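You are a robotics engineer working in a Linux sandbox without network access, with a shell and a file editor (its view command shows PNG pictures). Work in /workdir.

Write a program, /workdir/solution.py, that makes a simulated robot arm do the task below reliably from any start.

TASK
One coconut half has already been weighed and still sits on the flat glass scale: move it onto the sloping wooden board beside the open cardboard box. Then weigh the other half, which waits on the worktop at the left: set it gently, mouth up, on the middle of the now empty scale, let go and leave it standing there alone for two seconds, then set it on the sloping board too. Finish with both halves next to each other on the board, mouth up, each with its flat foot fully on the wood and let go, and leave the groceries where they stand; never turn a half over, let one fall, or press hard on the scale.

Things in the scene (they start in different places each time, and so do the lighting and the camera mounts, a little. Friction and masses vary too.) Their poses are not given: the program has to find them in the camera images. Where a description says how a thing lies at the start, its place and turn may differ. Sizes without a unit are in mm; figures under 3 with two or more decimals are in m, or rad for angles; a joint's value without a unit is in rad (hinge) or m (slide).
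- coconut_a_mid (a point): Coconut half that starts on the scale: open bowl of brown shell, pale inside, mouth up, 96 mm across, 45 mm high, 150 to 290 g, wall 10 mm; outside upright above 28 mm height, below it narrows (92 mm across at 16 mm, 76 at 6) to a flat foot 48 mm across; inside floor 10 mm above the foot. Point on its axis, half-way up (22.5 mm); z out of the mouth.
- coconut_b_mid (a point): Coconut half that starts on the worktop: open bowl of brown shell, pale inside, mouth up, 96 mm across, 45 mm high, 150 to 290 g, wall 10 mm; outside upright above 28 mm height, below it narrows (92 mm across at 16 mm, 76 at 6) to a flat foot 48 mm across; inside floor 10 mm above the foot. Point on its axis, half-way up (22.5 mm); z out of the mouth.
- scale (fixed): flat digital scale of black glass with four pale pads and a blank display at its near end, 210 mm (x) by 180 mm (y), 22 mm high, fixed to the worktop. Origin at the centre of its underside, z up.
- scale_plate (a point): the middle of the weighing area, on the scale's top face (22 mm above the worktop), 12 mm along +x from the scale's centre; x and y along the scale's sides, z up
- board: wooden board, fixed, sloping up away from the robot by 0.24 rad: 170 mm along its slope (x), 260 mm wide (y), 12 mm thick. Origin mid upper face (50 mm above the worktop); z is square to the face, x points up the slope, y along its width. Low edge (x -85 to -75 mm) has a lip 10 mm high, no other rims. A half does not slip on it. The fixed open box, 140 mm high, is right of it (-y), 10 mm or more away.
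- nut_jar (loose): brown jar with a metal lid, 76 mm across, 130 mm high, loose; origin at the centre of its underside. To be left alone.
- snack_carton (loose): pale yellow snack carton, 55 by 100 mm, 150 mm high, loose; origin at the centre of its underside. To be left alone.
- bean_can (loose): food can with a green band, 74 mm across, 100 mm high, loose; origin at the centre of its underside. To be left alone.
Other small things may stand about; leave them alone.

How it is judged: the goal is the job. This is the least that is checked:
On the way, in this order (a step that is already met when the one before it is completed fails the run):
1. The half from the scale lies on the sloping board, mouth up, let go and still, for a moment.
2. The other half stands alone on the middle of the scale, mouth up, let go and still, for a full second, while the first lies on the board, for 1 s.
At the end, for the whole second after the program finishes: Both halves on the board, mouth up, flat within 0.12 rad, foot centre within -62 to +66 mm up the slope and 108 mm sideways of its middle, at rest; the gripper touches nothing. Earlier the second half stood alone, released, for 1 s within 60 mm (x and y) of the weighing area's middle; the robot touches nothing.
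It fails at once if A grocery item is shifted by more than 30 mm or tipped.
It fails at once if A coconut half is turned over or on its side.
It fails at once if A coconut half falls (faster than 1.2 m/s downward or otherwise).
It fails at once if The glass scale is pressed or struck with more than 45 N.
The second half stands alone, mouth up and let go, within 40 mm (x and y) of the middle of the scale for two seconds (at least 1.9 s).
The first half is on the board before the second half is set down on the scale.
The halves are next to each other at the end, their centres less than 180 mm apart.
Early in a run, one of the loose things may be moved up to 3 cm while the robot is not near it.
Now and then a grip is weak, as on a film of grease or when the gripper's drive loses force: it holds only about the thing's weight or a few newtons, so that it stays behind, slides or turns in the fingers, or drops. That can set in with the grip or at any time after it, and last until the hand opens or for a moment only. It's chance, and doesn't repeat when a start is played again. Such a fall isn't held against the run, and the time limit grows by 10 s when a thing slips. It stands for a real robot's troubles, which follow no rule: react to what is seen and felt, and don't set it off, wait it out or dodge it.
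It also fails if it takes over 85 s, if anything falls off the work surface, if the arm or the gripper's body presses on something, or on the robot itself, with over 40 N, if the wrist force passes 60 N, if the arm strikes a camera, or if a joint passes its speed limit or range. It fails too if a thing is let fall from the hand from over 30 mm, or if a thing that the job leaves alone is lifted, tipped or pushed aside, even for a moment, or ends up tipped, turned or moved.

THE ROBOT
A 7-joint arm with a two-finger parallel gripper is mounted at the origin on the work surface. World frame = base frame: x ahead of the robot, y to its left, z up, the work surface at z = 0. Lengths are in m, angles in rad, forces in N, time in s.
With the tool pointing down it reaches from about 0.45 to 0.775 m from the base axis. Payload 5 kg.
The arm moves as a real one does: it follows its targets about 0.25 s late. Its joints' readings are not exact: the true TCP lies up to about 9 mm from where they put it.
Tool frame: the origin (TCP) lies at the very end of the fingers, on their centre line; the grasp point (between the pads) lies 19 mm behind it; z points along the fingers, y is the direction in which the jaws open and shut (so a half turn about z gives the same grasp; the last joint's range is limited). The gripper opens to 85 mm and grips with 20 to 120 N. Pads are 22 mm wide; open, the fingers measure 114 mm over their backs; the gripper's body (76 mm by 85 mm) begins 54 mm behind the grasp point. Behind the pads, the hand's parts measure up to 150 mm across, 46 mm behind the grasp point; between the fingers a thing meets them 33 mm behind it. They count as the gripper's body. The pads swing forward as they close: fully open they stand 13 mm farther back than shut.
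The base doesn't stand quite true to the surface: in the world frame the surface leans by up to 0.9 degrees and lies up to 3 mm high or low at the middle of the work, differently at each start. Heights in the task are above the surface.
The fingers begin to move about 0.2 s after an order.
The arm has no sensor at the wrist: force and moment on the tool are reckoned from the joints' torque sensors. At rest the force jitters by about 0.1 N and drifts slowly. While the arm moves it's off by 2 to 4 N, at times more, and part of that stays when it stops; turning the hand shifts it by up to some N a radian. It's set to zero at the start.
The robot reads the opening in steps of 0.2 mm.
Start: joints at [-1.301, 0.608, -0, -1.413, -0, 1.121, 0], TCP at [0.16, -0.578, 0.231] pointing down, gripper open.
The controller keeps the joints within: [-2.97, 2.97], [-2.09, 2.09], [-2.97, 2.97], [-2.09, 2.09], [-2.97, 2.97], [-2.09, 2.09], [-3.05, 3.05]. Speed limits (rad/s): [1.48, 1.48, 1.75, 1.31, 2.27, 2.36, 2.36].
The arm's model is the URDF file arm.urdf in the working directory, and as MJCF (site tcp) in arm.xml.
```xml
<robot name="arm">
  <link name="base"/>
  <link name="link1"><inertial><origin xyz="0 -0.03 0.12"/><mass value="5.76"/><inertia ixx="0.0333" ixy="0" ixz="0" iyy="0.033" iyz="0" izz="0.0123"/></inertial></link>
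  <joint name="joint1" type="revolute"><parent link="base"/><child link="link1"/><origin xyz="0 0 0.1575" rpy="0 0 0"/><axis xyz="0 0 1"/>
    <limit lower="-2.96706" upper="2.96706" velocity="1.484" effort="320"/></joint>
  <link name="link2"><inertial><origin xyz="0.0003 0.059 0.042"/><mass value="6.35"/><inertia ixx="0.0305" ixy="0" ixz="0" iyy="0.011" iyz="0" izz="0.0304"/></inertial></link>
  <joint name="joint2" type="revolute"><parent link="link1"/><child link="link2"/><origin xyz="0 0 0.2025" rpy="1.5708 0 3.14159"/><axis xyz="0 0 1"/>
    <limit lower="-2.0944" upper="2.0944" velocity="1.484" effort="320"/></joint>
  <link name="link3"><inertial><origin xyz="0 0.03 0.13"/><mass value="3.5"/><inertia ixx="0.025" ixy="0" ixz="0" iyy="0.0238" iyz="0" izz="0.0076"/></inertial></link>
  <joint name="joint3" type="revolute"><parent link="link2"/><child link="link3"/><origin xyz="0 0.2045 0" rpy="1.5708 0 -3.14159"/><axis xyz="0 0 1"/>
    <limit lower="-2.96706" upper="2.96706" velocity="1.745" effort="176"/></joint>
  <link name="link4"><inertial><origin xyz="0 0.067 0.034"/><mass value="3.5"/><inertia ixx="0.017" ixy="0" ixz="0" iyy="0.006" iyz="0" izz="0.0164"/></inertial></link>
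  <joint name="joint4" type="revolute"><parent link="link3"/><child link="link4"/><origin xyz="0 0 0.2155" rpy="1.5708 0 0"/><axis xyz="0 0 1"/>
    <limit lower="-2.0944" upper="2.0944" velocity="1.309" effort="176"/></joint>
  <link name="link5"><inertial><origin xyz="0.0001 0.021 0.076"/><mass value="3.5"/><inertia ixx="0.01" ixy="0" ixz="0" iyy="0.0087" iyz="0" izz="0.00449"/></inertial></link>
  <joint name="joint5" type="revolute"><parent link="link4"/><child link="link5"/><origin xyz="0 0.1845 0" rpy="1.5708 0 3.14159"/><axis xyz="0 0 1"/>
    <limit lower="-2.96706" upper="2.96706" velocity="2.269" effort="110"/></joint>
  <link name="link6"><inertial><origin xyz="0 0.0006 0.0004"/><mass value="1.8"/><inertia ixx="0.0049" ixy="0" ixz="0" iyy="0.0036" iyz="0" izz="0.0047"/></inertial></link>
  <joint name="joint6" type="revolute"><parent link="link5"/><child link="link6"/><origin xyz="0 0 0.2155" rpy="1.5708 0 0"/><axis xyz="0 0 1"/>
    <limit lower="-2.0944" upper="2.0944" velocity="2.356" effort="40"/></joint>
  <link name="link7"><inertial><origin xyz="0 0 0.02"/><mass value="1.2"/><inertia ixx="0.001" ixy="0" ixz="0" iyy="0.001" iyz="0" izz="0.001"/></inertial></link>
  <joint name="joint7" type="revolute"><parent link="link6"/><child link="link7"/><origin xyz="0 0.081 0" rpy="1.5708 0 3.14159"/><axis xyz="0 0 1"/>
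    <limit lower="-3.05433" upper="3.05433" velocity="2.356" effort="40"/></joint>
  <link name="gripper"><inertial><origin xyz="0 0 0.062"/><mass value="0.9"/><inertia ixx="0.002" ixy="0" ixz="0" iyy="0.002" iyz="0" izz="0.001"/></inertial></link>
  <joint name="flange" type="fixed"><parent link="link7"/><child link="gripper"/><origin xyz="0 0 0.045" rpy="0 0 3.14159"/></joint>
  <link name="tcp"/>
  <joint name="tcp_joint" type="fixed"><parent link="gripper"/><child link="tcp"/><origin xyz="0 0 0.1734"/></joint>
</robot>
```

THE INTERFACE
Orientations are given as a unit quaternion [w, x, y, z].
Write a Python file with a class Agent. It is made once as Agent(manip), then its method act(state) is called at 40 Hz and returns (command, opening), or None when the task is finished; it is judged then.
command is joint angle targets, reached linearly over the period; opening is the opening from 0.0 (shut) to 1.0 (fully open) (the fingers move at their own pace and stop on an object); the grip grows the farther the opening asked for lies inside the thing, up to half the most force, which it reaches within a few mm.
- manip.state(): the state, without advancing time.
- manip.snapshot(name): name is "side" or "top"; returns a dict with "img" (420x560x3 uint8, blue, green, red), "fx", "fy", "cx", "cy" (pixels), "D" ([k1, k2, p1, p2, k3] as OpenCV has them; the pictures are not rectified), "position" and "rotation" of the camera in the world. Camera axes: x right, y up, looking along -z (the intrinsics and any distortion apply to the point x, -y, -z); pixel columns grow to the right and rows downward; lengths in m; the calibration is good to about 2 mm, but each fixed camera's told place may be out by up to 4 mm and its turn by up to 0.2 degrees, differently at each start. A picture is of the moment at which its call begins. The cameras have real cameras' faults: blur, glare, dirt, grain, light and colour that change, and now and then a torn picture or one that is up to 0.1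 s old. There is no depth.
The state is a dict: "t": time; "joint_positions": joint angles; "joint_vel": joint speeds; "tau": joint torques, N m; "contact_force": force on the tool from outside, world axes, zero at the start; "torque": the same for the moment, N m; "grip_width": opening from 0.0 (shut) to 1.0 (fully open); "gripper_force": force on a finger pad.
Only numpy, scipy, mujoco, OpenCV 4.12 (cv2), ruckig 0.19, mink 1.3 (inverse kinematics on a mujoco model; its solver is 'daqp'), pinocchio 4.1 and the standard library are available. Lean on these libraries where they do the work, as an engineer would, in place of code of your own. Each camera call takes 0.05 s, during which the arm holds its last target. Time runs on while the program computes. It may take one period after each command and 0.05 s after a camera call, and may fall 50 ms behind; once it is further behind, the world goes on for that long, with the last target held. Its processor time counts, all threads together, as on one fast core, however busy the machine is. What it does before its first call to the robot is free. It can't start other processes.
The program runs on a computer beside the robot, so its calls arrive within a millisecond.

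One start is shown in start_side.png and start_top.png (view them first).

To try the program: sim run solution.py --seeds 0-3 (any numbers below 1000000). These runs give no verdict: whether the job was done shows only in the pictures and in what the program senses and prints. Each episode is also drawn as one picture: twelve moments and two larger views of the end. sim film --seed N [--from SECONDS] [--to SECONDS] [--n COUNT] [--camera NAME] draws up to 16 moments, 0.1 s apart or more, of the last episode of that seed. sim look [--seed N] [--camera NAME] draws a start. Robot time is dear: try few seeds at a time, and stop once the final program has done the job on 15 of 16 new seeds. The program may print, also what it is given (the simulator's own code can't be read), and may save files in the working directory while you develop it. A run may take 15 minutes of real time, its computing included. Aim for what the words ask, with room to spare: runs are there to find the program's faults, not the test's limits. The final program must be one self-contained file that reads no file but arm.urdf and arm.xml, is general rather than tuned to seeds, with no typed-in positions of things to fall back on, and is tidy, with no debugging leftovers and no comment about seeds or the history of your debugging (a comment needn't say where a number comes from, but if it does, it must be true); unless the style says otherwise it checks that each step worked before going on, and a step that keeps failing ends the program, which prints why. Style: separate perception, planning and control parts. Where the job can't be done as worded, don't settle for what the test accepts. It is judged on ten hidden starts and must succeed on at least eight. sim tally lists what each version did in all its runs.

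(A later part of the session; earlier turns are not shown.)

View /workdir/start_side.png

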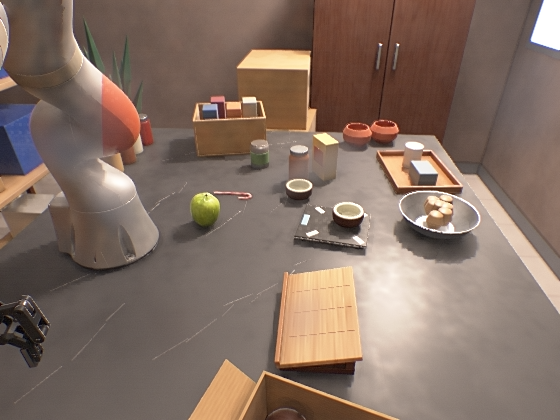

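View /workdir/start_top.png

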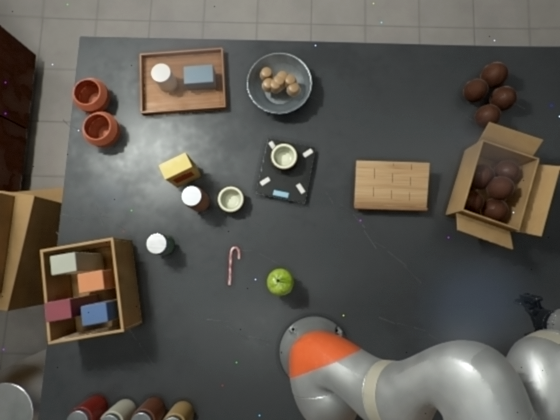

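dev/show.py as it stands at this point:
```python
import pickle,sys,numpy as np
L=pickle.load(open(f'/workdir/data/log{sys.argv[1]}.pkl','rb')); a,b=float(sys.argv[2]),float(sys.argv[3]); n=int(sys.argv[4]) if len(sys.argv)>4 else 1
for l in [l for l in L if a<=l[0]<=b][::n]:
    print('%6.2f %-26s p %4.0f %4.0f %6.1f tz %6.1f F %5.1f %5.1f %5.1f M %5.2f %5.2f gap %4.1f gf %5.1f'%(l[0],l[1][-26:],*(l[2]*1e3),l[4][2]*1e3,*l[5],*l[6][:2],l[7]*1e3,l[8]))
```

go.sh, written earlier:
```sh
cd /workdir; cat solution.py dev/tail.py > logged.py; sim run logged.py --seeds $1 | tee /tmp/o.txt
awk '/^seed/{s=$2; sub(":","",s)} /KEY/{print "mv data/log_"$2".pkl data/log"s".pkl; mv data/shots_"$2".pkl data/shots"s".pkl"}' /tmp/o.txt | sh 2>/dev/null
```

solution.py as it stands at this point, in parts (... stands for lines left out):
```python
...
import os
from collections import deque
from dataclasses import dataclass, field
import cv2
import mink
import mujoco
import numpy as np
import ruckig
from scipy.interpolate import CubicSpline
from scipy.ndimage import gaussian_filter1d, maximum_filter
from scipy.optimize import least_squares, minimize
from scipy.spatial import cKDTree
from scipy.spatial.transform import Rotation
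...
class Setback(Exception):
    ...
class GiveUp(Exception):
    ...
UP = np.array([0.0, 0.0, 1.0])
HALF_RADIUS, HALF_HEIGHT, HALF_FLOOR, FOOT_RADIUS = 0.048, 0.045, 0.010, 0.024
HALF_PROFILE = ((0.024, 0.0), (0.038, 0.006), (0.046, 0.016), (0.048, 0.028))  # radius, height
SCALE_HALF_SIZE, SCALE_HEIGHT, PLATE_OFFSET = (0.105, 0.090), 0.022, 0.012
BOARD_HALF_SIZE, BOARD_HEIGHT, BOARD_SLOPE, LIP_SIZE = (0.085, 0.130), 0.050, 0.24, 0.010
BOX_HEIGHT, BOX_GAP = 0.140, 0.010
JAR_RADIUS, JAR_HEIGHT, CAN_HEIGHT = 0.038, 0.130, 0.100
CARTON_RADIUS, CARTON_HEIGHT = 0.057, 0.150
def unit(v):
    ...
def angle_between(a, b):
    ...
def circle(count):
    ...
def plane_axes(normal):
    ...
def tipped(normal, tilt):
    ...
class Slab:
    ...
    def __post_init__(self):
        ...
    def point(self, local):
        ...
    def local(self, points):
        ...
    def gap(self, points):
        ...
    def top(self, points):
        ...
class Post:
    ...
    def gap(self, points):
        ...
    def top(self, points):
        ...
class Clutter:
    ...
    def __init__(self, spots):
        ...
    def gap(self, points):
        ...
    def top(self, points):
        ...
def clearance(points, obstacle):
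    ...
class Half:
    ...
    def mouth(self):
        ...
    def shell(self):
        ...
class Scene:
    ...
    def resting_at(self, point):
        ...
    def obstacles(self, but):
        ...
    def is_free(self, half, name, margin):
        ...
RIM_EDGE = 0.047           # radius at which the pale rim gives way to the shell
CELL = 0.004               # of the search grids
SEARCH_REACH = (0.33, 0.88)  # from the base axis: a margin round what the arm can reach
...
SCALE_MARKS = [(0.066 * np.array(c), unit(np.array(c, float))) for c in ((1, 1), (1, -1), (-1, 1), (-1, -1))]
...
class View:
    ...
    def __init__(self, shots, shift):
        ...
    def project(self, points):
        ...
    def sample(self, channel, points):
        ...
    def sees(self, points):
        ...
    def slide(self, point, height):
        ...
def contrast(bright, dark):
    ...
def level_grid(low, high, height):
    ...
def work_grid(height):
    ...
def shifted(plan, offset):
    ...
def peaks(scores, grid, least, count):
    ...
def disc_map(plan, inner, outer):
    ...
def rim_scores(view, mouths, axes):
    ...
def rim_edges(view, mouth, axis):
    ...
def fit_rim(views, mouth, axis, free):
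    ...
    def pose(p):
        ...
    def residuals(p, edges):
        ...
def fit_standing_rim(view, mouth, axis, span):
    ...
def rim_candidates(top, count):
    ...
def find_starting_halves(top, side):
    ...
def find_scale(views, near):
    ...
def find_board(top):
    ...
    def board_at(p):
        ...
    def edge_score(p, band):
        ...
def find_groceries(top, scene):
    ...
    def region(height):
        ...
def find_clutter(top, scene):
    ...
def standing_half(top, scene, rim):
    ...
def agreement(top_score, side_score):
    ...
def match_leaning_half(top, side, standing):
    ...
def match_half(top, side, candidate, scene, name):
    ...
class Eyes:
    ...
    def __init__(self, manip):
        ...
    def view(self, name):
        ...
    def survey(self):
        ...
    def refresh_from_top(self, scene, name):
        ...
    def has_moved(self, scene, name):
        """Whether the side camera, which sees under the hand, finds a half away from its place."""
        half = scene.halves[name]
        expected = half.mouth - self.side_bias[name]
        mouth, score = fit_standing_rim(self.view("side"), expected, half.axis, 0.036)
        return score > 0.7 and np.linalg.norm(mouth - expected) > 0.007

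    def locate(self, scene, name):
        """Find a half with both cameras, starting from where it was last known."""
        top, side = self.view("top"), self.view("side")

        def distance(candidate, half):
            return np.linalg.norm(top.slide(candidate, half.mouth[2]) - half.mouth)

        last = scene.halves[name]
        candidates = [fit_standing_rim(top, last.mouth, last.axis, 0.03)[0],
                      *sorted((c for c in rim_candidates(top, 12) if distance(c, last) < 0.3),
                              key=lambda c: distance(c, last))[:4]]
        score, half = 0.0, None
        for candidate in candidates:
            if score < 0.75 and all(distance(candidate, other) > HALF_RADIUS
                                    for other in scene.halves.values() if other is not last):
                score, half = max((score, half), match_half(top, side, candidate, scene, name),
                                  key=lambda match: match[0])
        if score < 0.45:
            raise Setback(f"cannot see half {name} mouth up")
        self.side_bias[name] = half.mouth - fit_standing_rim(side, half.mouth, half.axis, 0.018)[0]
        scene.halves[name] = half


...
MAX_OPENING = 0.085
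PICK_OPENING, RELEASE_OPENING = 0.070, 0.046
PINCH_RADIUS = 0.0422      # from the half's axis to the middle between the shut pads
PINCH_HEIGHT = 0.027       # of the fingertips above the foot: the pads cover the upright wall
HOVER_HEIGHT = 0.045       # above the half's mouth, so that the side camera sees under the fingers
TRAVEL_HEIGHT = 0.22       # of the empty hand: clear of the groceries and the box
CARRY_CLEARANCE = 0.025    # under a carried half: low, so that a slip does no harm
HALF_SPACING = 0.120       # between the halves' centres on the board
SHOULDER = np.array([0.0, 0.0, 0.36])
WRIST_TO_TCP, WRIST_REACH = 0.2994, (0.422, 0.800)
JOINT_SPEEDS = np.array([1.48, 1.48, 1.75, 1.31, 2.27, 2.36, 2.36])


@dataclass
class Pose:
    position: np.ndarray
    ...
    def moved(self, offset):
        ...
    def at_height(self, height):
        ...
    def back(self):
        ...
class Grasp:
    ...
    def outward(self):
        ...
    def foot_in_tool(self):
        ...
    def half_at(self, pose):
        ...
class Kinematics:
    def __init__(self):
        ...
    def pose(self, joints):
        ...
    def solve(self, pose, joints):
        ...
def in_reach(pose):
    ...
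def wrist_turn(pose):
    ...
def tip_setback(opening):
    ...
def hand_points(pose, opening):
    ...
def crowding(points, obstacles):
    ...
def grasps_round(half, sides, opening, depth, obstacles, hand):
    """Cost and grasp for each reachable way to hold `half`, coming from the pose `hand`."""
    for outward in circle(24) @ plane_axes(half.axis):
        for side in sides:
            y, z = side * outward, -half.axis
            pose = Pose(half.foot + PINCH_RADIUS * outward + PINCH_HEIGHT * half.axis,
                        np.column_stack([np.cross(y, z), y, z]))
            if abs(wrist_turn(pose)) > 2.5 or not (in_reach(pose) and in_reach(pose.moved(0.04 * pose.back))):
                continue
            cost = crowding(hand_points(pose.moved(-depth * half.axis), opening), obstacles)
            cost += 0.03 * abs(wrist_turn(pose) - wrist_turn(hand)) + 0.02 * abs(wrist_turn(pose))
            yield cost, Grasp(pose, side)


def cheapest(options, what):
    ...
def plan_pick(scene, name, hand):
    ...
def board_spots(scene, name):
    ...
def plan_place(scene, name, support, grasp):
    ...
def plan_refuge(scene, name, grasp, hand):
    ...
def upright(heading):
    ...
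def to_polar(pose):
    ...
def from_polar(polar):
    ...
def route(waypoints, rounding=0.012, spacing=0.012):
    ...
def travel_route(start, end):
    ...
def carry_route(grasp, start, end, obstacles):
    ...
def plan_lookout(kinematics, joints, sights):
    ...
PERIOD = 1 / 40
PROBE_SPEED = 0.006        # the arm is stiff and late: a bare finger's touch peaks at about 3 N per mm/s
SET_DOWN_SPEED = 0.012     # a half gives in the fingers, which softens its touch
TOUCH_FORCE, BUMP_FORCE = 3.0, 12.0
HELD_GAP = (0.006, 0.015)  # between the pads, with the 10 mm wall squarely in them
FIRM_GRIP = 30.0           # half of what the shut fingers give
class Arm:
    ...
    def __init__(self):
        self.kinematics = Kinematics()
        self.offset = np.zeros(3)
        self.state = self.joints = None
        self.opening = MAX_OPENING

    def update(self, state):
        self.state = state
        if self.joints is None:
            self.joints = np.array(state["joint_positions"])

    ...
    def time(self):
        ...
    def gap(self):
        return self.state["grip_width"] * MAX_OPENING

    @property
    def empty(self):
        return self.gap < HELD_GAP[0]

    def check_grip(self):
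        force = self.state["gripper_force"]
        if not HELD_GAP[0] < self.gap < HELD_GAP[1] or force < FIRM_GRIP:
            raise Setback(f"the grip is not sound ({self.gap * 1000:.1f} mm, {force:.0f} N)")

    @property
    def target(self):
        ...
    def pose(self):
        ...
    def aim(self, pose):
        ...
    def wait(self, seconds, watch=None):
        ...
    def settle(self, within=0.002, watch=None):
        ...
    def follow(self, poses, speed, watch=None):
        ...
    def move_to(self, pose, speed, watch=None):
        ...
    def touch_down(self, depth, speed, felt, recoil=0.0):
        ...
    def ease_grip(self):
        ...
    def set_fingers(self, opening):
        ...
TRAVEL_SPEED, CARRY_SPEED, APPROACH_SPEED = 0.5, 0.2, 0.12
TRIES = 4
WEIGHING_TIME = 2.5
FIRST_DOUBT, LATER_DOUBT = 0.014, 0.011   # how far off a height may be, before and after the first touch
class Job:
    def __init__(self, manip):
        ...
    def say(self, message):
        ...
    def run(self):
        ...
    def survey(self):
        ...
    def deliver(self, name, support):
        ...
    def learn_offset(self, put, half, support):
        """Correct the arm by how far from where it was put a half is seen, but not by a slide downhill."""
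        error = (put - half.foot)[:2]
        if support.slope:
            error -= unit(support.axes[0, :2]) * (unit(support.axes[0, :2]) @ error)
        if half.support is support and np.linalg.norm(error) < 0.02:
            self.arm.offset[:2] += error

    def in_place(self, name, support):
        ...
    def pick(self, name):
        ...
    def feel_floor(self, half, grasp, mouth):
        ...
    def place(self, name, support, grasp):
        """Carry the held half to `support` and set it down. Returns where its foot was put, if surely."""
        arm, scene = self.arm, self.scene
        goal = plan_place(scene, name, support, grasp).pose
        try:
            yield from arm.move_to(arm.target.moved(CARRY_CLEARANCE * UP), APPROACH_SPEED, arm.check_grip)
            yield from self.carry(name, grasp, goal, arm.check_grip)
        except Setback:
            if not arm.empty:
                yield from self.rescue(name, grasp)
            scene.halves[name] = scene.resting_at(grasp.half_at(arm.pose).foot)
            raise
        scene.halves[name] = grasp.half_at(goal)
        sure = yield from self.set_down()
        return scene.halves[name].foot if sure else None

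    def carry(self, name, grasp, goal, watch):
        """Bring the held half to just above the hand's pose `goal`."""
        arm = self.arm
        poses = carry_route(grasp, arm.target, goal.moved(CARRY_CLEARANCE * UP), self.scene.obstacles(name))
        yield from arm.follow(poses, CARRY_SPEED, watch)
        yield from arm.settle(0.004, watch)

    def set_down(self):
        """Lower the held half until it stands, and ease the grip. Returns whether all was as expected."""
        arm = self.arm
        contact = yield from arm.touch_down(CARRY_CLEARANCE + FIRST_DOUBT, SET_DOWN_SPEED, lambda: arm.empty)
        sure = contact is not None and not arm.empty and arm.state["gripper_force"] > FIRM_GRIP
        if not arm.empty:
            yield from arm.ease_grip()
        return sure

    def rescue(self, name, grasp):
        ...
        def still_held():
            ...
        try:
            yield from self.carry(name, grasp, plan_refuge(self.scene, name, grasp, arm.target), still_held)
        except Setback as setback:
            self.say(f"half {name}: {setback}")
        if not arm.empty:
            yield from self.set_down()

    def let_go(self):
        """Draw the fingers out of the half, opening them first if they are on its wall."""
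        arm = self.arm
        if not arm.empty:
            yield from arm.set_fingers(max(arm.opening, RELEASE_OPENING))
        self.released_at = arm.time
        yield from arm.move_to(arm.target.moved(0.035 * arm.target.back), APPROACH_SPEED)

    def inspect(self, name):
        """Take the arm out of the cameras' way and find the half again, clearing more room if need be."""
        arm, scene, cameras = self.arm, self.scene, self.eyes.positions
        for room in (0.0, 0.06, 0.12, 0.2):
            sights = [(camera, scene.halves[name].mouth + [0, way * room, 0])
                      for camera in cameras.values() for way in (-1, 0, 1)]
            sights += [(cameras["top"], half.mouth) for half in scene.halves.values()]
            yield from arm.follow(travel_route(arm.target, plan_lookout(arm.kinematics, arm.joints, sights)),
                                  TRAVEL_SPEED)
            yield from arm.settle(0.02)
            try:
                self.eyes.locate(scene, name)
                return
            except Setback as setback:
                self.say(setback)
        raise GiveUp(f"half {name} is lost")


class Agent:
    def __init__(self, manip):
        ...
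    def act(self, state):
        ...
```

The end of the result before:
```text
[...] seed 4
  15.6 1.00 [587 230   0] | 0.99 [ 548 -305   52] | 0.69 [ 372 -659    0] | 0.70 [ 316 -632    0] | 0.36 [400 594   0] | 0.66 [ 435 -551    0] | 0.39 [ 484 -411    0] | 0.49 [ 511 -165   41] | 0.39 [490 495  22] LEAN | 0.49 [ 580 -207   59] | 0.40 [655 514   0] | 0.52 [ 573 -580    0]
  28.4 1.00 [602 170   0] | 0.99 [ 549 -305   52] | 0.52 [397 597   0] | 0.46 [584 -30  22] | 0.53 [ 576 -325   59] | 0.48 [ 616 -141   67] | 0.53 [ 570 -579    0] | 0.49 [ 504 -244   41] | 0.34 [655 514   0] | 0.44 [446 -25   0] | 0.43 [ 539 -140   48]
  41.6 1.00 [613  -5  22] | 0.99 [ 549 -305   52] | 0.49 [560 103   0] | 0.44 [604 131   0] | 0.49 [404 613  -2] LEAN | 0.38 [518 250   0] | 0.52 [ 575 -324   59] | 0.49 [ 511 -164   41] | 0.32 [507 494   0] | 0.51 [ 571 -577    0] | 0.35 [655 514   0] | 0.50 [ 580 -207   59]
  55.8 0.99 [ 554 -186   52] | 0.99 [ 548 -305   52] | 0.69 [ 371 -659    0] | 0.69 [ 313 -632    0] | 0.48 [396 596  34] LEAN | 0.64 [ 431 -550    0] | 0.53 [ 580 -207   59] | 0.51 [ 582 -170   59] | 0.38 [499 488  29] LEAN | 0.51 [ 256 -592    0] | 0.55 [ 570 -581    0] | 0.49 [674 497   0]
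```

```bash
cd /workdir; python - <<'E'
s=open('solution.py').read()
def rep(a,b):
    global s
    assert s.count(a)==1,a
    s=s.replace(a,b)
rep('''*sorted((c for c in rim_candidates(top, 12) if distance(c, last) < 0.3),
                              key=lambda c: distance(c, last))[:4]]''','''*[c for c in rim_candidates(top, 40) if distance(c, last) < 0.25][:5]]''')
rep("if score < 0.75 and","if score < 0.85 and")
rep("if score < 0.45:","if score < least_score:")
rep("def locate(self, scene, name):","def locate(self, scene, name, least_score):")
rep("for room in (0.0, 0.06, 0.12, 0.2):","for room, least_score in ((0.0, 0.72), (0.08, 0.68), (0.18, 0.55)):")
rep("self.eyes.locate(scene, name)","self.eyes.locate(scene, name, least_score)")
open('solution.py','w').write(s)
E
cat > dev/fault.py <<'E'

_Logged = Agent
class Agent(_Logged):
    def __init__(s, manip):
        super().__init__(manip); s.n=-1; s.t0=None; s.on=False; s.rng=None
    def act(s, st):
        if s.rng is None:
            s.rng=np.random.default_rng(); s.plan={int(k):(s.rng.uniform(.7,2.6), s.rng.random()<.5) for k in s.rng.choice(4,2,replace=False)}
        if s.on and s.grease and st['grip_width']*.085>.006: st=dict(st,gripper_force=60.)
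        r=super().act(st)
        if r is None: return r
        a=s.job.arm
        if r[1]==0 and s.t0 is None and st['gripper_force']>40: s.n+=1; s.t0=st['t']; s.g=st['grip_width']; s.fired=False
        if r[1]>0: s.t0=None; s.on=False
        if s.t0 and s.n in s.plan and not s.fired and st['t']-s.t0>s.plan[s.n][0]:
            s.on=s.fired=True; s.grease=s.plan[s.n][1]; s.t1=st['t']; s.g=st['grip_width']; s.job.say('FAULT %s z=%.0f'%(s.plan[s.n],a.pose.position[2]*1e3))
        if s.on and st['t']-s.t1<.7: return r[0], s.g+(.0015+.006*(st['t']-s.t1))/.085
        return r
E
sed 's#dev/tail.py#dev/tail.py dev/fault.py#; s#logged.py#faulty.py#g' dev/go.sh > dev/gof.sh; bash dev/gof.sh 1,3,6,15
```

```text
seed 1: ran (56.89 s, 0.74 s of it while the program computed)
  peaks (forces smoothed over 0.04 s; joint_speed as a share of its limit): {'wrist_N': 12.58, 'joint_speed': 0.6}
  printed:
    KEY 1.3988_0.3081
      7.2 s:   touch after 14.9 mm; offset [0. 0. 0.] gap 70.0
      9.4 s: FAULT (0.8908321337851817, False) z=72
     10.3 s:   touch after -0.0 mm; offset [ 0.   0.  -0.9] gap 15.9
     10.9 s: half A: the grip is not sound (11.6 mm, 23 N)
     13.4 s:   seen A moved [ 1.3 29.7  0. ] local [-11. -26.] score 1.00 tilt 0.00 dz 0.0; 
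     22.6 s:   touch after 23.4 mm; offset [ 0.   0.  -0.9] gap 10.1
     25.9 s:   seen A moved [ 2.1 17.4  0.5] local [ 18. -38.] score 0.97 tilt 0.00 dz 0.0; 
     25.9 s: half A stands on the board
     33.0 s:   touch after 13.4 mm; offset [ -0.3 -17.4  -0.9] gap 70.0
     35.4 s: FAULT (1.1335677194416656, True) z=53
     39.2 s:   touch after 13.4 mm; offset [ -0.3 -17.4  -3.3] gap 8.6
     42.5 s:   seen B moved [-0.  -9.4 -0. ] local [ 9. -9.] score 1.00 tilt 0.00 dz 0.0; 
     42.5 s: half B stands on the scale
     51.5 s:   touch after 24.4 mm; offset [-0.3 -8.  -0.9] gap 10.5
     54.6 s:   seen B moved [3.2 7.2 0.7] local [19. 90.] score 0.99 tilt 0.00 dz 0.0; 
     54.6 s: half B stands on the board
     55.2 s:   seen A moved [ 0. -0.  0.] local [ 18. -38.] score 0.99 tilt 0.00 dz 0.0; 
     55.2 s: done: both halves stand on the board
seed 3: ran (73.4 s, 0.95 s of it while the program computed)
  peaks (forces smoothed over 0.04 s; joint_speed as a share of its limit): {'wrist_N': 14.26, 'joint_speed': 0.6}
  printed:
    KEY 1.3955_0.2928
      8.1 s:   touch after 17.9 mm; offset [0. 0. 0.] gap 70.0
     10.3 s:   touch after 3.1 mm; offset [ 0.   0.  -3.9] gap 0.0
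     10.3 s: half A: the grip is not sound (9.7 mm, 28 N)
     10.9 s: FAULT (1.6077187535724948, False) z=96
     12.2 s:   seen A moved [1.9 7.  0. ] local [-37.  25.] score 1.00 tilt 0.00 dz 0.0; 
     16.6 s: FAULT (0.9178006700117984, False) z=72
     18.4 s:   touch after 9.5 mm; offset [ 0.   0.  -3.9] gap 9.7
     19.0 s: half A: the grip is not sound (11.2 mm, 18 N)
     21.6 s:   seen A moved [-1.8 12.2  0. ] local [-15.   2.] score 1.00 tilt 0.00 dz 0.0; 
     30.8 s:   touch after 20.9 mm; offset [ 0.   0.  -3.9] gap 9.2
     33.9 s:   seen A moved [7.1 5.3 1.9] local [ 24. -51.] score 0.99 tilt 0.00 dz 0.0; 
     33.9 s: half A stands on the board
     40.1 s:   touch after 8.6 mm; offset [ 0.6 -4.3 -3.9] gap 70.0
     45.6 s:   touch after 20.3 mm; offset [ 0.6 -4.3 -1.6] gap 8.4
     46.2 s: half B: the grip is not sound (9.5 mm, 22 N)
     49.0 s:   seen B moved [5.8 0.2 0. ] local [71. 55.] score 1.00 tilt 0.00 dz 0.0; 
     56.5 s:   touch after 24.2 mm; offset [ 0.6 -4.3 -3.9] gap 10.5
     59.5 s:   seen B moved [ 2.1  0.8 -0. ] local [14.  1.] score 1.00 tilt 0.00 dz 0.0; 
     59.5 s: half B stands on the scale
     68.1 s:   touch after 23.0 mm; offset [-1.5 -5.1 -3.9] gap 10.3
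     71.2 s:   seen B moved [ 3.3 -0.2  0.8] local [19. 69.] score 1.00 tilt 0.00 dz 0.0; 
     71.2 s: half B stands on the board
     71.7 s:   seen A moved [0. 0. 0.] local [ 24. -51.] score 1.00 tilt 0.00 dz 0.0; 
     71.7 s: done: both halves stand on the board
seed 6: ran (51.66 s, 0.73 s of it while the program computed)
  peaks (forces smoothed over 0.04 s; joint_speed as a share of its limit): {'wrist_N': 11.49, 'joint_speed': 0.57}
  printed:
    KEY 1.3929_0.3425
      7.3 s:   touch after 15.2 mm; offset [0. 0. 0.] gap 70.0
      9.7 s: FAULT (1.1341097986218787, False) z=73
      9.7 s:   touch after 1.5 mm; offset [ 0.   0.  -1.2] gap 0.0
      9.7 s: half A: the grip is not sound (11.8 mm, 29 N)
     11.6 s:   seen A moved [0.7 5.1 0. ] local [15. 14.] score 1.00 tilt 0.00 dz 0.0; 
     17.4 s: FAULT (2.4395673798415594, True) z=117
     19.3 s:   touch after 11.0 mm; offset [ 0.   0.  -1.2] gap 9.7
     22.2 s:   seen A moved [0.2 1.5 0.1] local [ 16. -53.] score 0.99 tilt 0.00 dz 0.0; 
     22.2 s: half A stands on the board
     28.8 s:   touch after 11.0 mm; offset [ 0.1 -1.5 -1.2] gap 70.0
     34.5 s:   touch after 23.6 mm; offset [ 0.1 -1.5 -1.2] gap 10.1
     37.7 s:   seen B moved [ 1.4  5.1 -0. ] local [13.  5.] score 1.00 tilt 0.00 dz 0.0; 
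     37.7 s: half B stands on the scale
     46.3 s:   touch after 20.3 mm; offset [-1.2 -6.6 -1.2] gap 10.3
     49.4 s:   seen B moved [ 3.8 -5.1  0.8] local [19. 61.] score 0.99 tilt 0.00 dz 0.0; 
     49.4 s: half B stands on the board
     50.0 s:   seen A moved [-0.1  0.  -0. ] local [ 16. -53.] score 0.99 tilt 0.00 dz 0.0; 
     50.0 s: done: both halves stand on the board
seed 15: ran (48.89 s, 0.77 s of it while the program computed)
  peaks (forces smoothed over 0.04 s; joint_speed as a share of its limit): {'wrist_N': 16.43, 'joint_speed': 0.59}
  printed:
    KEY 1.3971_0.2922
      8.1 s:   touch after 19.9 mm; offset [0. 0. 0.] gap 70.0
     15.3 s:   touch after 27.2 mm; offset [ 0.   0.  -5.9] gap 9.4
     18.4 s:   seen A moved [-11.7  11.   -2.5] local [  6. -43.] score 0.99 tilt 0.00 dz 0.0; 
     18.4 s: half A stands on the board
     24.5 s:   touch after 7.1 mm; offset [  1.6 -12.4  -5.9] gap 70.0
     32.1 s:   touch after 27.7 mm; offset [  1.6 -12.4  -2. ] gap 10.3
     35.4 s:   seen B moved [ 5.  -5.3 -0. ] local [18. -4.] score 1.00 tilt 0.00 dz 0.0; 
     35.4 s: half B stands on the scale
     41.2 s: FAULT (1.866792363440933, True) z=109
     43.5 s:   touch after 14.9 mm; offset [-3.4 -7.1 -5.9] gap 10.3
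     46.6 s:   seen B moved [-12.5   3.2  -2.9] local [ 4. 82.] score 0.99 tilt 0.00 dz 0.0; 
     46.6 s: half B stands on the board
     47.2 s:   seen A moved [0.1 0.  0. ] local [  6. -43.] score 0.99 tilt 0.00 dz 0.0; 
     47.2 s: done: both halves stand on the board
seed 1 drawn, picture: /workdir/pics/film_35_1.png
seed 3 drawn, picture: /workdir/pics/film_35_3.png
seed 6 drawn, picture: /workdir/pics/film_35_6.png
seed 15 drawn, picture: /workdir/pics/film_35_15.png
4 run
```

```bash
cd /workdir; python dev/show.py 3 9.0 10.5 2;echo; python dev/show.py 3 42.6 44.2 3; echo; python dev/show.py 1 9.4 10.5 2; python - <<'E'
import pickle,numpy as np,glob,itertools
for f in sorted(glob.glob('/workdir/data/log[0-9]*.pkl')):
    L=pickle.load(open(f,'rb')); out=[]
    for k,g in itertools.groupby(L,key=lambda l:l[1]):
        if k.endswith('touch_down'):
            F=np.array([l[5][2] for l in g])
            if len(F)>14: out.append(max(F[i]-np.median(F[max(0,i-19):i+1]) for i in range(len(F)-8)))
    print(f[-9:],np.round(out,1))
E
```

```text
  9.01 pick/set_fingers           p  471   89   48.6 tz   49.0 F  -1.9   0.3  -3.8 M -0.04  0.26 gap 53.3 gf   0.0
  9.06 pick/set_fingers           p  471   89   48.7 tz   49.0 F  -2.1   0.4  -3.7 M -0.03  0.28 gap 45.8 gf   0.0
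  9.11 pick/set_fingers           p  471   89   48.8 tz   49.0 F  -2.1   0.7  -3.8 M -0.04  0.26 gap 38.2 gf   0.0
  9.16 pick/set_fingers           p  471   89   48.9 tz   49.0 F  -2.0   0.4  -3.8 M -0.04  0.28 gap 30.7 gf   0.0
  9.21 pick/set_fingers           p  471   89   48.9 tz   49.0 F  -2.2   0.2  -3.6 M -0.02  0.29 gap 23.2 gf   0.0
  9.26 pick/set_fingers           p  471   89   49.0 tz   49.0 F  -1.7  -1.4  -3.2 M -0.38  0.19 gap 15.7 gf   0.8
  9.31 pick/set_fingers           p  471   89   49.0 tz   49.0 F  -5.4  -1.9   8.4 M -0.85  0.77 gap 10.9 gf  54.9
  9.36 pick/set_fingers           p  471   89   49.1 tz   49.0 F  -5.6  -1.8   7.1 M -0.75  0.77 gap 10.7 gf  54.2
  9.41 pick/set_fingers           p  471   89   49.1 tz   49.0 F  -5.5  -1.5   6.6 M -0.74  0.77 gap 10.7 gf  54.2
  9.46 place/move_to/follow       p  471   89   49.1 tz   49.1 F  -7.4  -3.7   4.7 M -1.02  0.74 gap 10.5 gf  60.8
  9.51 place/rescue/carry/follow  p  472   89   49.1 tz   49.3 F   1.2  -0.4  -1.7 M -0.44 -0.43 gap  9.7 gf  25.6
  9.56 place/rescue/carry/follow  p  472   89   49.1 tz   50.4 F  -0.2  -1.0  -2.1 M -0.37 -0.14 gap 10.1 gf  14.6
  9.61 place/rescue/carry/follow  p  472   89   49.1 tz   53.4 F  -1.3  -0.3  -3.3 M -0.23 -0.01 gap 10.3 gf   8.0
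  9.66 place/rescue/carry/follow  p  471   89   49.2 tz   58.0 F  -0.9  -0.1  -3.5 M -0.22  0.00 gap 10.3 gf   7.4
  9.71 place/rescue/carry/follow  p  471   89   49.8 tz   63.3 F  -1.4  -0.5  -3.7 M -0.21  0.06 gap 10.3 gf   6.0
  9.76 place/rescue/carry/follow  p  471   89   51.1 tz   68.2 F  -1.3  -0.5  -3.6 M -0.17  0.08 gap 10.3 gf   5.4
  9.81 place/rescue/carry/follow  p  471   89   53.3 tz   71.9 F  -1.5   0.0  -4.4 M -0.09  0.14 gap 10.3 gf   4.5
  9.86 place/rescue/carry/follow  p  471   89   56.3 tz   73.6 F  -2.3  -0.1  -4.4 M -0.09  0.20 gap 10.1 gf   5.4
  9.91 place/rescue/carry/follow  p  471   89   59.8 tz   74.0 F  -2.0  -0.6  -3.3 M -0.10  0.21 gap  9.9 gf   7.0
  9.96 e/rescue/carry/settle/wait p  471   89   63.2 tz   74.0 F  -2.3  -0.3  -2.1 M -0.04  0.21 gap  9.7 gf   7.2
 10.01 e/rescue/carry/settle/wait p  471   89   66.2 tz   74.0 F  -1.9  -0.2  -1.9 M -0.01  0.19 gap  9.7 gf   7.2
 10.06 e/rescue/carry/settle/wait p  471   89   68.6 tz   74.0 F  -2.2   0.3  -2.6 M  0.01  0.25 gap  9.5 gf   7.2
 10.11 ue/set_down/tdn/touch_down p  471   89   70.3 tz   73.7 F  -1.8   0.3  -3.1 M -0.01  0.23 gap  9.0 gf   7.0
 10.16 t_down/tdn/touch_down/wait p  471   89   71.5 tz   70.9 F  -1.5  -0.4  -1.9 M -0.07  0.22 gap  1.3 gf   0.0
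 10.21 t_down/tdn/touch_down/wait p  471   89   72.3 tz   70.9 F  -2.0  -0.5  -1.9 M -0.06  0.22 gap  0.0 gf   0.0
 10.26 t_down/tdn/touch_down/wait p  471   89   72.4 tz   70.9 F  -1.8  -1.0  -2.3 M -0.09  0.23 gap  0.0 gf   0.0
 10.31 let_go/move_to/follow      p  471   89   72.2 tz   71.0 F  -2.0  -0.9  -2.6 M -0.08  0.22 gap  0.0 gf   0.0
 10.36 let_go/move_to/follow      p  471   89   71.9 tz   71.7 F  -2.0  -1.1  -2.3 M -0.09  0.23 gap  0.0 gf   0.0
 10.41 let_go/move_to/follow      p  471   89   71.6 tz   73.5 F  -2.1  -0.6  -2.6 M -0.07  0.25 gap  0.0 gf   0.0
 10.46 let_go/move_to/follow      p  471   89   71.5 tz   76.5 F  -2.6  -0.6  -2.3 M -0.08  0.25 gap  0.0 gf   0.0

 42.60 place/carry/follow         p  691  188   60.7 tz   73.8 F  -0.8   0.1  -4.6 M -0.11  0.01 gap  9.0 gf  55.7
 42.67 place/carry/follow         p  687  178   65.2 tz   74.0 F  -1.8   0.1  -2.7 M -0.08  0.08 gap  9.0 gf  55.7
 42.75 place/carry/follow         p  681  166   68.7 tz   74.0 F  -0.8  -0.3  -3.7 M -0.11  0.00 gap  9.0 gf  49.3
 42.83 place/rescue/carry/follow  p  675  154   71.0 tz   74.0 F   1.6  -0.8  -3.8 M -0.14 -0.27 gap  8.4 gf  64.7
 42.90 place/rescue/carry/follow  p  669  143   72.3 tz   74.0 F  -2.5  -3.8  -4.4 M -0.37  0.13 gap  8.4 gf  63.8
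 42.98 place/rescue/carry/follow  p  664  134   73.1 tz   74.0 F  -1.8  -2.2  -3.7 M -0.26  0.07 gap  8.4 gf  63.8
 43.05 place/rescue/carry/follow  p  661  128   73.5 tz   74.0 F  -1.9  -1.6  -4.3 M -0.23  0.08 gap  8.4 gf  63.8
 43.12 place/rescue/carry/follow  p  657  121   73.7 tz   74.0 F  -0.9  -0.7  -3.3 M -0.14  0.03 gap  8.4 gf  63.8
 43.20 place/rescue/carry/follow  p  653  114   73.8 tz   74.0 F  -0.9   0.1  -2.2 M -0.03 -0.01 gap  8.4 gf  63.8
 43.27 place/rescue/carry/follow  p  649  107   73.9 tz   74.0 F  -1.8  -0.8  -0.8 M -0.03  0.07 gap  8.4 gf  63.8
 43.35 e/rescue/carry/settle/wait p  645  100   73.9 tz   74.0 F  -2.6  -1.6  -3.6 M -0.19  0.13 gap  8.4 gf  63.8
 43.42 e/rescue/carry/settle/wait p  642   95   73.9 tz   74.0 F  -1.8  -2.3  -3.5 M -0.24  0.08 gap  8.4 gf  63.8
 43.50 e/rescue/carry/settle/wait p  640   92   73.9 tz   74.0 F  -1.3  -1.7  -3.0 M -0.17  0.04 gap  8.4 gf  63.8
 43.58 ue/set_down/tdn/touch_down p  639   91   74.0 tz   73.1 F  -1.8  -1.1  -2.8 M -0.12  0.05 gap  8.4 gf  63.8
 43.65 ue/set_down/tdn/touch_down p  638   90   73.9 tz   72.2 F  -2.0  -1.7  -3.1 M -0.17  0.09 gap  8.4 gf  63.8
 43.73 ue/set_down/tdn/touch_down p  638   89   73.6 tz   71.3 F  -2.4  -1.1  -3.0 M -0.16  0.09 gap  8.4 gf  63.8
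 43.80 ue/set_down/tdn/touch_down p  638   89   73.0 tz   70.4 F  -2.6  -1.2  -3.1 M -0.14  0.12 gap  8.4 gf  63.8
 43.88 ue/set_down/tdn/touch_down p  638   89   72.3 tz   69.5 F  -2.5  -1.3  -3.0 M -0.14  0.10 gap  8.4 gf  63.8
 43.95 ue/set_down/tdn/touch_down p  638   89   71.5 tz   68.6 F  -2.4  -1.3  -2.6 M -0.11  0.10 gap  8.4 gf  63.8
 44.02 ue/set_down/tdn/touch_down p  638   89   70.7 tz   67.7 F  -2.4  -1.3  -2.4 M -0.12  0.11 gap  8.4 gf  63.8
 44.10 ue/set_down/tdn/touch_down p  638   89   69.8 tz   66.8 F  -2.8  -1.3  -2.2 M -0.12  0.11 gap  8.4 gf  63.8
 44.17 ue/set_down/tdn/touch_down p  638   89   68.9 tz   65.9 F  -2.7  -1.5  -2.3 M -0.13  0.11 gap  8.4 gf  63.8

  9.40 place/carry/follow         p  482  -60   72.4 tz   75.2 F   1.0   6.1  -2.9 M  0.27  0.06 gap 10.3 gf  55.7
  9.45 place/carry/follow         p  483  -61   73.1 tz   75.9 F   1.1   5.9  -2.4 M  0.29  0.05 gap 10.3 gf  55.7
  9.50 place/carry/follow         p  484  -63   73.6 tz   76.7 F   1.2   6.3  -2.1 M  0.28  0.00 gap 10.3 gf  55.7
  9.55 place/carry/follow         p  486  -65   74.1 tz   77.4 F   0.9   7.6  -1.9 M  0.29 -0.00 gap 10.3 gf  55.7
  9.60 place/rescue/carry/follow  p  488  -69   74.7 tz   77.8 F   1.1   8.0  -0.9 M  0.31 -0.06 gap 11.6 gf  23.4
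  9.65 place/rescue/carry/follow  p  491  -73   75.3 tz   77.5 F   1.3   7.1  -1.3 M  0.30 -0.10 gap 12.2 gf  11.2
  9.70 place/rescue/carry/follow  p  494  -78   75.9 tz   76.5 F   2.1   6.6  -1.3 M  0.22 -0.11 gap 12.3 gf   7.0
  9.75 place/rescue/carry/follow  p  497  -82   76.4 tz   75.3 F   0.9   5.9   0.2 M  0.09 -0.14 gap 12.7 gf   3.8
  9.80 place/rescue/carry/follow  p  499  -86   76.6 tz   74.3 F  -0.8   5.1  -1.1 M  0.19 -0.02 gap 12.9 gf   5.2
  9.85 place/rescue/carry/follow  p  500  -88   76.5 tz   74.0 F  -0.5   5.3  -1.5 M  0.17 -0.04 gap 13.3 gf   4.3
  9.90 e/rescue/carry/settle/wait p  502  -90   76.2 tz   74.0 F  -0.8   5.6  -1.9 M  0.16  0.08 gap 13.7 gf   3.5
  9.95 ue/set_down/tdn/touch_down p  503  -91   75.7 tz   73.7 F  -0.5   5.3  -2.6 M  0.22  0.04 gap 13.8 gf   4.6
 10.00 ue/set_down/tdn/touch_down p  503  -92   75.2 tz   73.1 F  -0.1   5.3  -2.9 M  0.21  0.03 gap 14.2 gf   4.2
 10.05 ue/set_down/tdn/touch_down p  504  -92   74.8 tz   72.5 F   0.1   5.4  -1.9 M  0.17  0.02 gap 14.4 gf   3.7
 10.10 ue/set_down/tdn/touch_down p  504  -93   74.4 tz   71.9 F   0.0   5.6  -1.3 M  0.26 -0.02 gap 14.8 gf   3.1
 10.15 t_down/tdn/touch_down/wait p  504  -93   74.0 tz   74.0 F   0.7   7.2   1.7 M  0.58 -0.09 gap 15.2 gf   2.1
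 10.20 t_down/tdn/touch_down/wait p  504  -93   73.6 tz   74.0 F   1.5   8.4   3.5 M  0.90 -0.14 gap 15.3 gf   2.1
 10.25 t_down/tdn/touch_down/wait p  504  -93   73.3 tz   74.0 F   1.0   7.1   1.7 M  0.64 -0.10 gap 15.7 gf   1.4
 10.30 /rescue/set_down/ease_grip p  504  -93   73.3 tz   74.0 F   1.0   6.9   1.5 M  0.56 -0.07 gap 15.9 gf   1.1
 10.35 /rescue/set_down/ease_grip p  504  -93   73.4 tz   74.0 F   1.1   4.8  -1.6 M  0.11 -0.15 gap 10.9 gf  49.9
 10.40 /rescue/set_down/ease_grip p  504  -93   73.5 tz   74.0 F   1.0   5.1  -2.1 M  0.23 -0.03 gap 10.5 gf  53.3
 10.45 /rescue/set_down/ease_grip p  504  -93   73.6 tz   74.0 F   1.1   5.1  -1.7 M  0.17 -0.06 gap 10.5 gf  52.9
 10.50 /rescue/set_down/ease_grip p  504  -93   73.7 tz   74.0 F   1.1   5.1  -1.6 M  0.18 -0.06 gap 10.5 gf  52.9
/log0.pkl [0.6 0.8 0.4 0.9 1. ]
/log1.pkl [0.9 1.8 0.7 1.  1.1]
log11.pkl [0.5 1.3 2.5 0.8 0.4 0.7 1.1]
log15.pkl [0.8 1.  0.3 1.1 1.2]
/log2.pkl [0.5 0.5 0.5 1.1 0.9 0.5 1.1 0.6 0.8 0.7 0.2]
/log3.pkl [0.9 1.2 1.1 0.8 0.8 0.8 1.1]
/log4.pkl [0.7 1.  0.8 0.5 0.8 0.8 0.9]
/log6.pkl [0.8 2.2 0.7 1.2 1.7]
/log7.pkl [0.9 0.8 1.  0.9 1.1]
/log9.pkl [0.3 0.7 0.5 1.7 1.5]
```

```bash
cd /workdir; python - <<'E'
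s=open('solution.py').read()
def rep(a,b):
    global s
    assert s.count(a)==1,a
    s=s.replace(a,b)
def between(a,b,new):
    global s
    i=s.index(a); j=s.index(b,i); s=s[:i]+new+s[j:]
rep("3.0, 12.0","4.5, 12.0")
rep('''        self.opening = MAX_OPENING

''','''        self.opening = MAX_OPENING
        self.pad_forces = deque(maxlen=3)

''')
rep('''        self.state = state
''','''        self.state = state
        self.pad_forces.append(state["gripper_force"])
''')
rep('''        force = self.state["gripper_force"]
        if not HELD_GAP[0] < self.gap < HELD_GAP[1] or force < FIRM_GRIP:
            raise Setback(f"the grip is not sound ({self.gap * 1000:.1f} mm, {force:.0f} N)")
''','''        if not self.grips_firmly:
            raise Setback(f"the grip is not sound ({self.gap * 1000:.1f} mm, {self.pad_forces[-1]:.0f} N)")
''')
rep('''    def check_grip(self):''','''    @property
    def grips_firmly(self):
        return HELD_GAP[0] < self.gap < HELD_GAP[1] and max(self.pad_forces) > FIRM_GRIP

    def check_grip(self):''')
rep("sure = yield from self.set_down()","sure = yield from self.set_down(grasp)")
between("    def set_down(self)","    def let_go",'''    def set_down(self, grasp):
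        """Lower the held half until it stands, and ease the grip. Returns whether all was as expected."""
        arm = self.arm
        foot = grasp.half_at(arm.target).foot
        depth = foot[2] - self.scene.resting_at(foot).foot[2] + FIRST_DOUBT
        contact = yield from arm.touch_down(depth, SET_DOWN_SPEED, lambda: arm.empty)
        sure = contact is not None and arm.grips_firmly
        if not arm.empty:
            yield from arm.ease_grip()
        return sure

    def rescue(self, name, grasp):
        """Set a half that is still in the fingers down nearby, before it falls."""
        arm = self.arm

        def still_held():
            if arm.empty:
                raise Setback("it dropped")

        refuge = plan_refuge(self.scene, name, grasp, arm.target)
        try:
            if np.linalg.norm(arm.pose.position - refuge.position) > CARRY_CLEARANCE:
                yield from self.carry(name, grasp, refuge, still_held)
            else:
                arm.aim(arm.target.at_height(arm.pose.position[2]))
                yield from arm.wait(0.2, still_held)
        except Setback as setback:
            self.say(f"half {name}: {setback}")
        if not arm.empty:
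            yield from self.set_down(grasp)

''')
rep("max(arm.opening, RELEASE_OPENING)","np.clip(arm.gap + 0.005, RELEASE_OPENING, MAX_OPENING)")
rep('''            self.arm.offset[:2] += error
''','''            self.arm.offset[:2] += error * (0.5 if self.arm.offset[:2].any() else 1.0)
''')
rep('''            if abs(wrist_turn(pose)) > 2.5 or not (in_reach(pose) and in_reach(pose.moved(0.04 * pose.back))):
''','''            visited = (pose, pose.moved(0.04 * pose.back), pose.at_height(TRAVEL_HEIGHT))
            if abs(wrist_turn(pose)) > 2.4 or not all(map(in_reach, visited)):
''')
rep("(0.422, 0.800)","(0.424, 0.808)")
open('solution.py','w').write(s)
E
cat > dev/synth.py <<'E'
import sys; sys.path.insert(0,'/workdir')
from solution import *
K=Kinematics(); rng=np.random.default_rng(0); U=rng.uniform
cams=[np.array([.3,.11,1.38]),np.array([.57,-.85,.66])]
worst=np.zeros(7); jump=0; n=0; lean=0
def ik(poses,q):
    global worst,jump
    for p in poses:
        q2=K.solve(p,q); jump=max(jump,np.abs(q2-q).max()); q=q2; worst=np.maximum(worst,np.abs(q))
    return q
while n<250:
    b=Slab(np.array([U(.38,.62),U(-.47,-.22),.05]),U(-.18,.18),BOARD_HALF_SIZE,.24)
    s=Slab(np.array([U(.45,.65),U(-.08,.15),.022]),U(-.35,.35),SCALE_HALF_SIZE)
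    B=np.array([U(.43,.68),U(.15,.38),0]); 
    if s.origin[1]-b.origin[1]<.24 or s.gap(B)<.06 or np.hypot(*B[:2])>.77: continue
    sc=Scene(s,b); sc.halves={'A':sc.resting_at(s.point([U(-.05,.07),U(-.05,.05)])),'B':sc.resting_at(B)}
    if np.linalg.norm(sc.halves['A'].foot-B)<.11: continue
    a=U(.5,2.6); sc.bystanders=[Post(B+U(.1,.16)*np.array([np.cos(a),np.sin(a),0]),.042,.13),Clutter(np.zeros((0,3)))]
    n+=1; q=np.array([-1.301,.608,0,-1.413,0,1.121,0]); stage=''
    try:
      for name,sup in (('A',b),('B',s),('B',b)):
        stage=name+'pick'; g=plan_pick(sc,name,K.pose(q)); q=ik(travel_route(K.pose(q),g.pose.moved(.075*UP)),q); q=ik(route([K.pose(q),g.pose.moved(-.03*UP)]),q)
        stage=name+'place'; goal=plan_place(sc,name,sup,g); lean+=angle_between(goal.pose.back,sup.normal)>.01
        r=carry_route(g,g.pose.moved(.025*UP),goal.pose.moved(.025*UP),sc.obstacles(name)); q=ik(r,q)
        h=max(g.half_at(p).foot[2] for p in r)
        if h>.11: print('high',n,name,round(h,3))
        stage=name+'refuge'; p=r[rng.integers(len(r))]; ref=plan_refuge(sc,name,g,p); ik(carry_route(g,p,ref.moved(.025*UP),sc.obstacles(name)),K.solve(p,q))  if 0 else carry_route(g,p,ref.moved(.025*UP),sc.obstacles(name))
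        q=ik(route([r[-1],goal.pose.moved(-.01*UP)]),q); q=ik(route([goal.pose,goal.pose.moved(.035*goal.pose.back)]),q)
        sc.halves[name]=sc.resting_at(goal.half_at(goal.pose).foot); stage=name+'look'
        lo=plan_lookout(K,q,[(c,sc.halves[name].mouth) for c in cams]+[(cams[0],h.mouth) for h in sc.halves.values()]); q=ik(travel_route(K.pose(q),lo),q)
    except (Setback,GiveUp) as e: print(n,stage,e,b.origin[:2].round(2),s.origin[:2].round(2),B[:2].round(2))
print(worst.round(2),jump,lean)
E
OMP_NUM_THREADS=1 python dev/synth.py
```

```text
[1.3  1.39 0.   2.05 0.45 1.54 2.64] 0.13118466958214225 1
```

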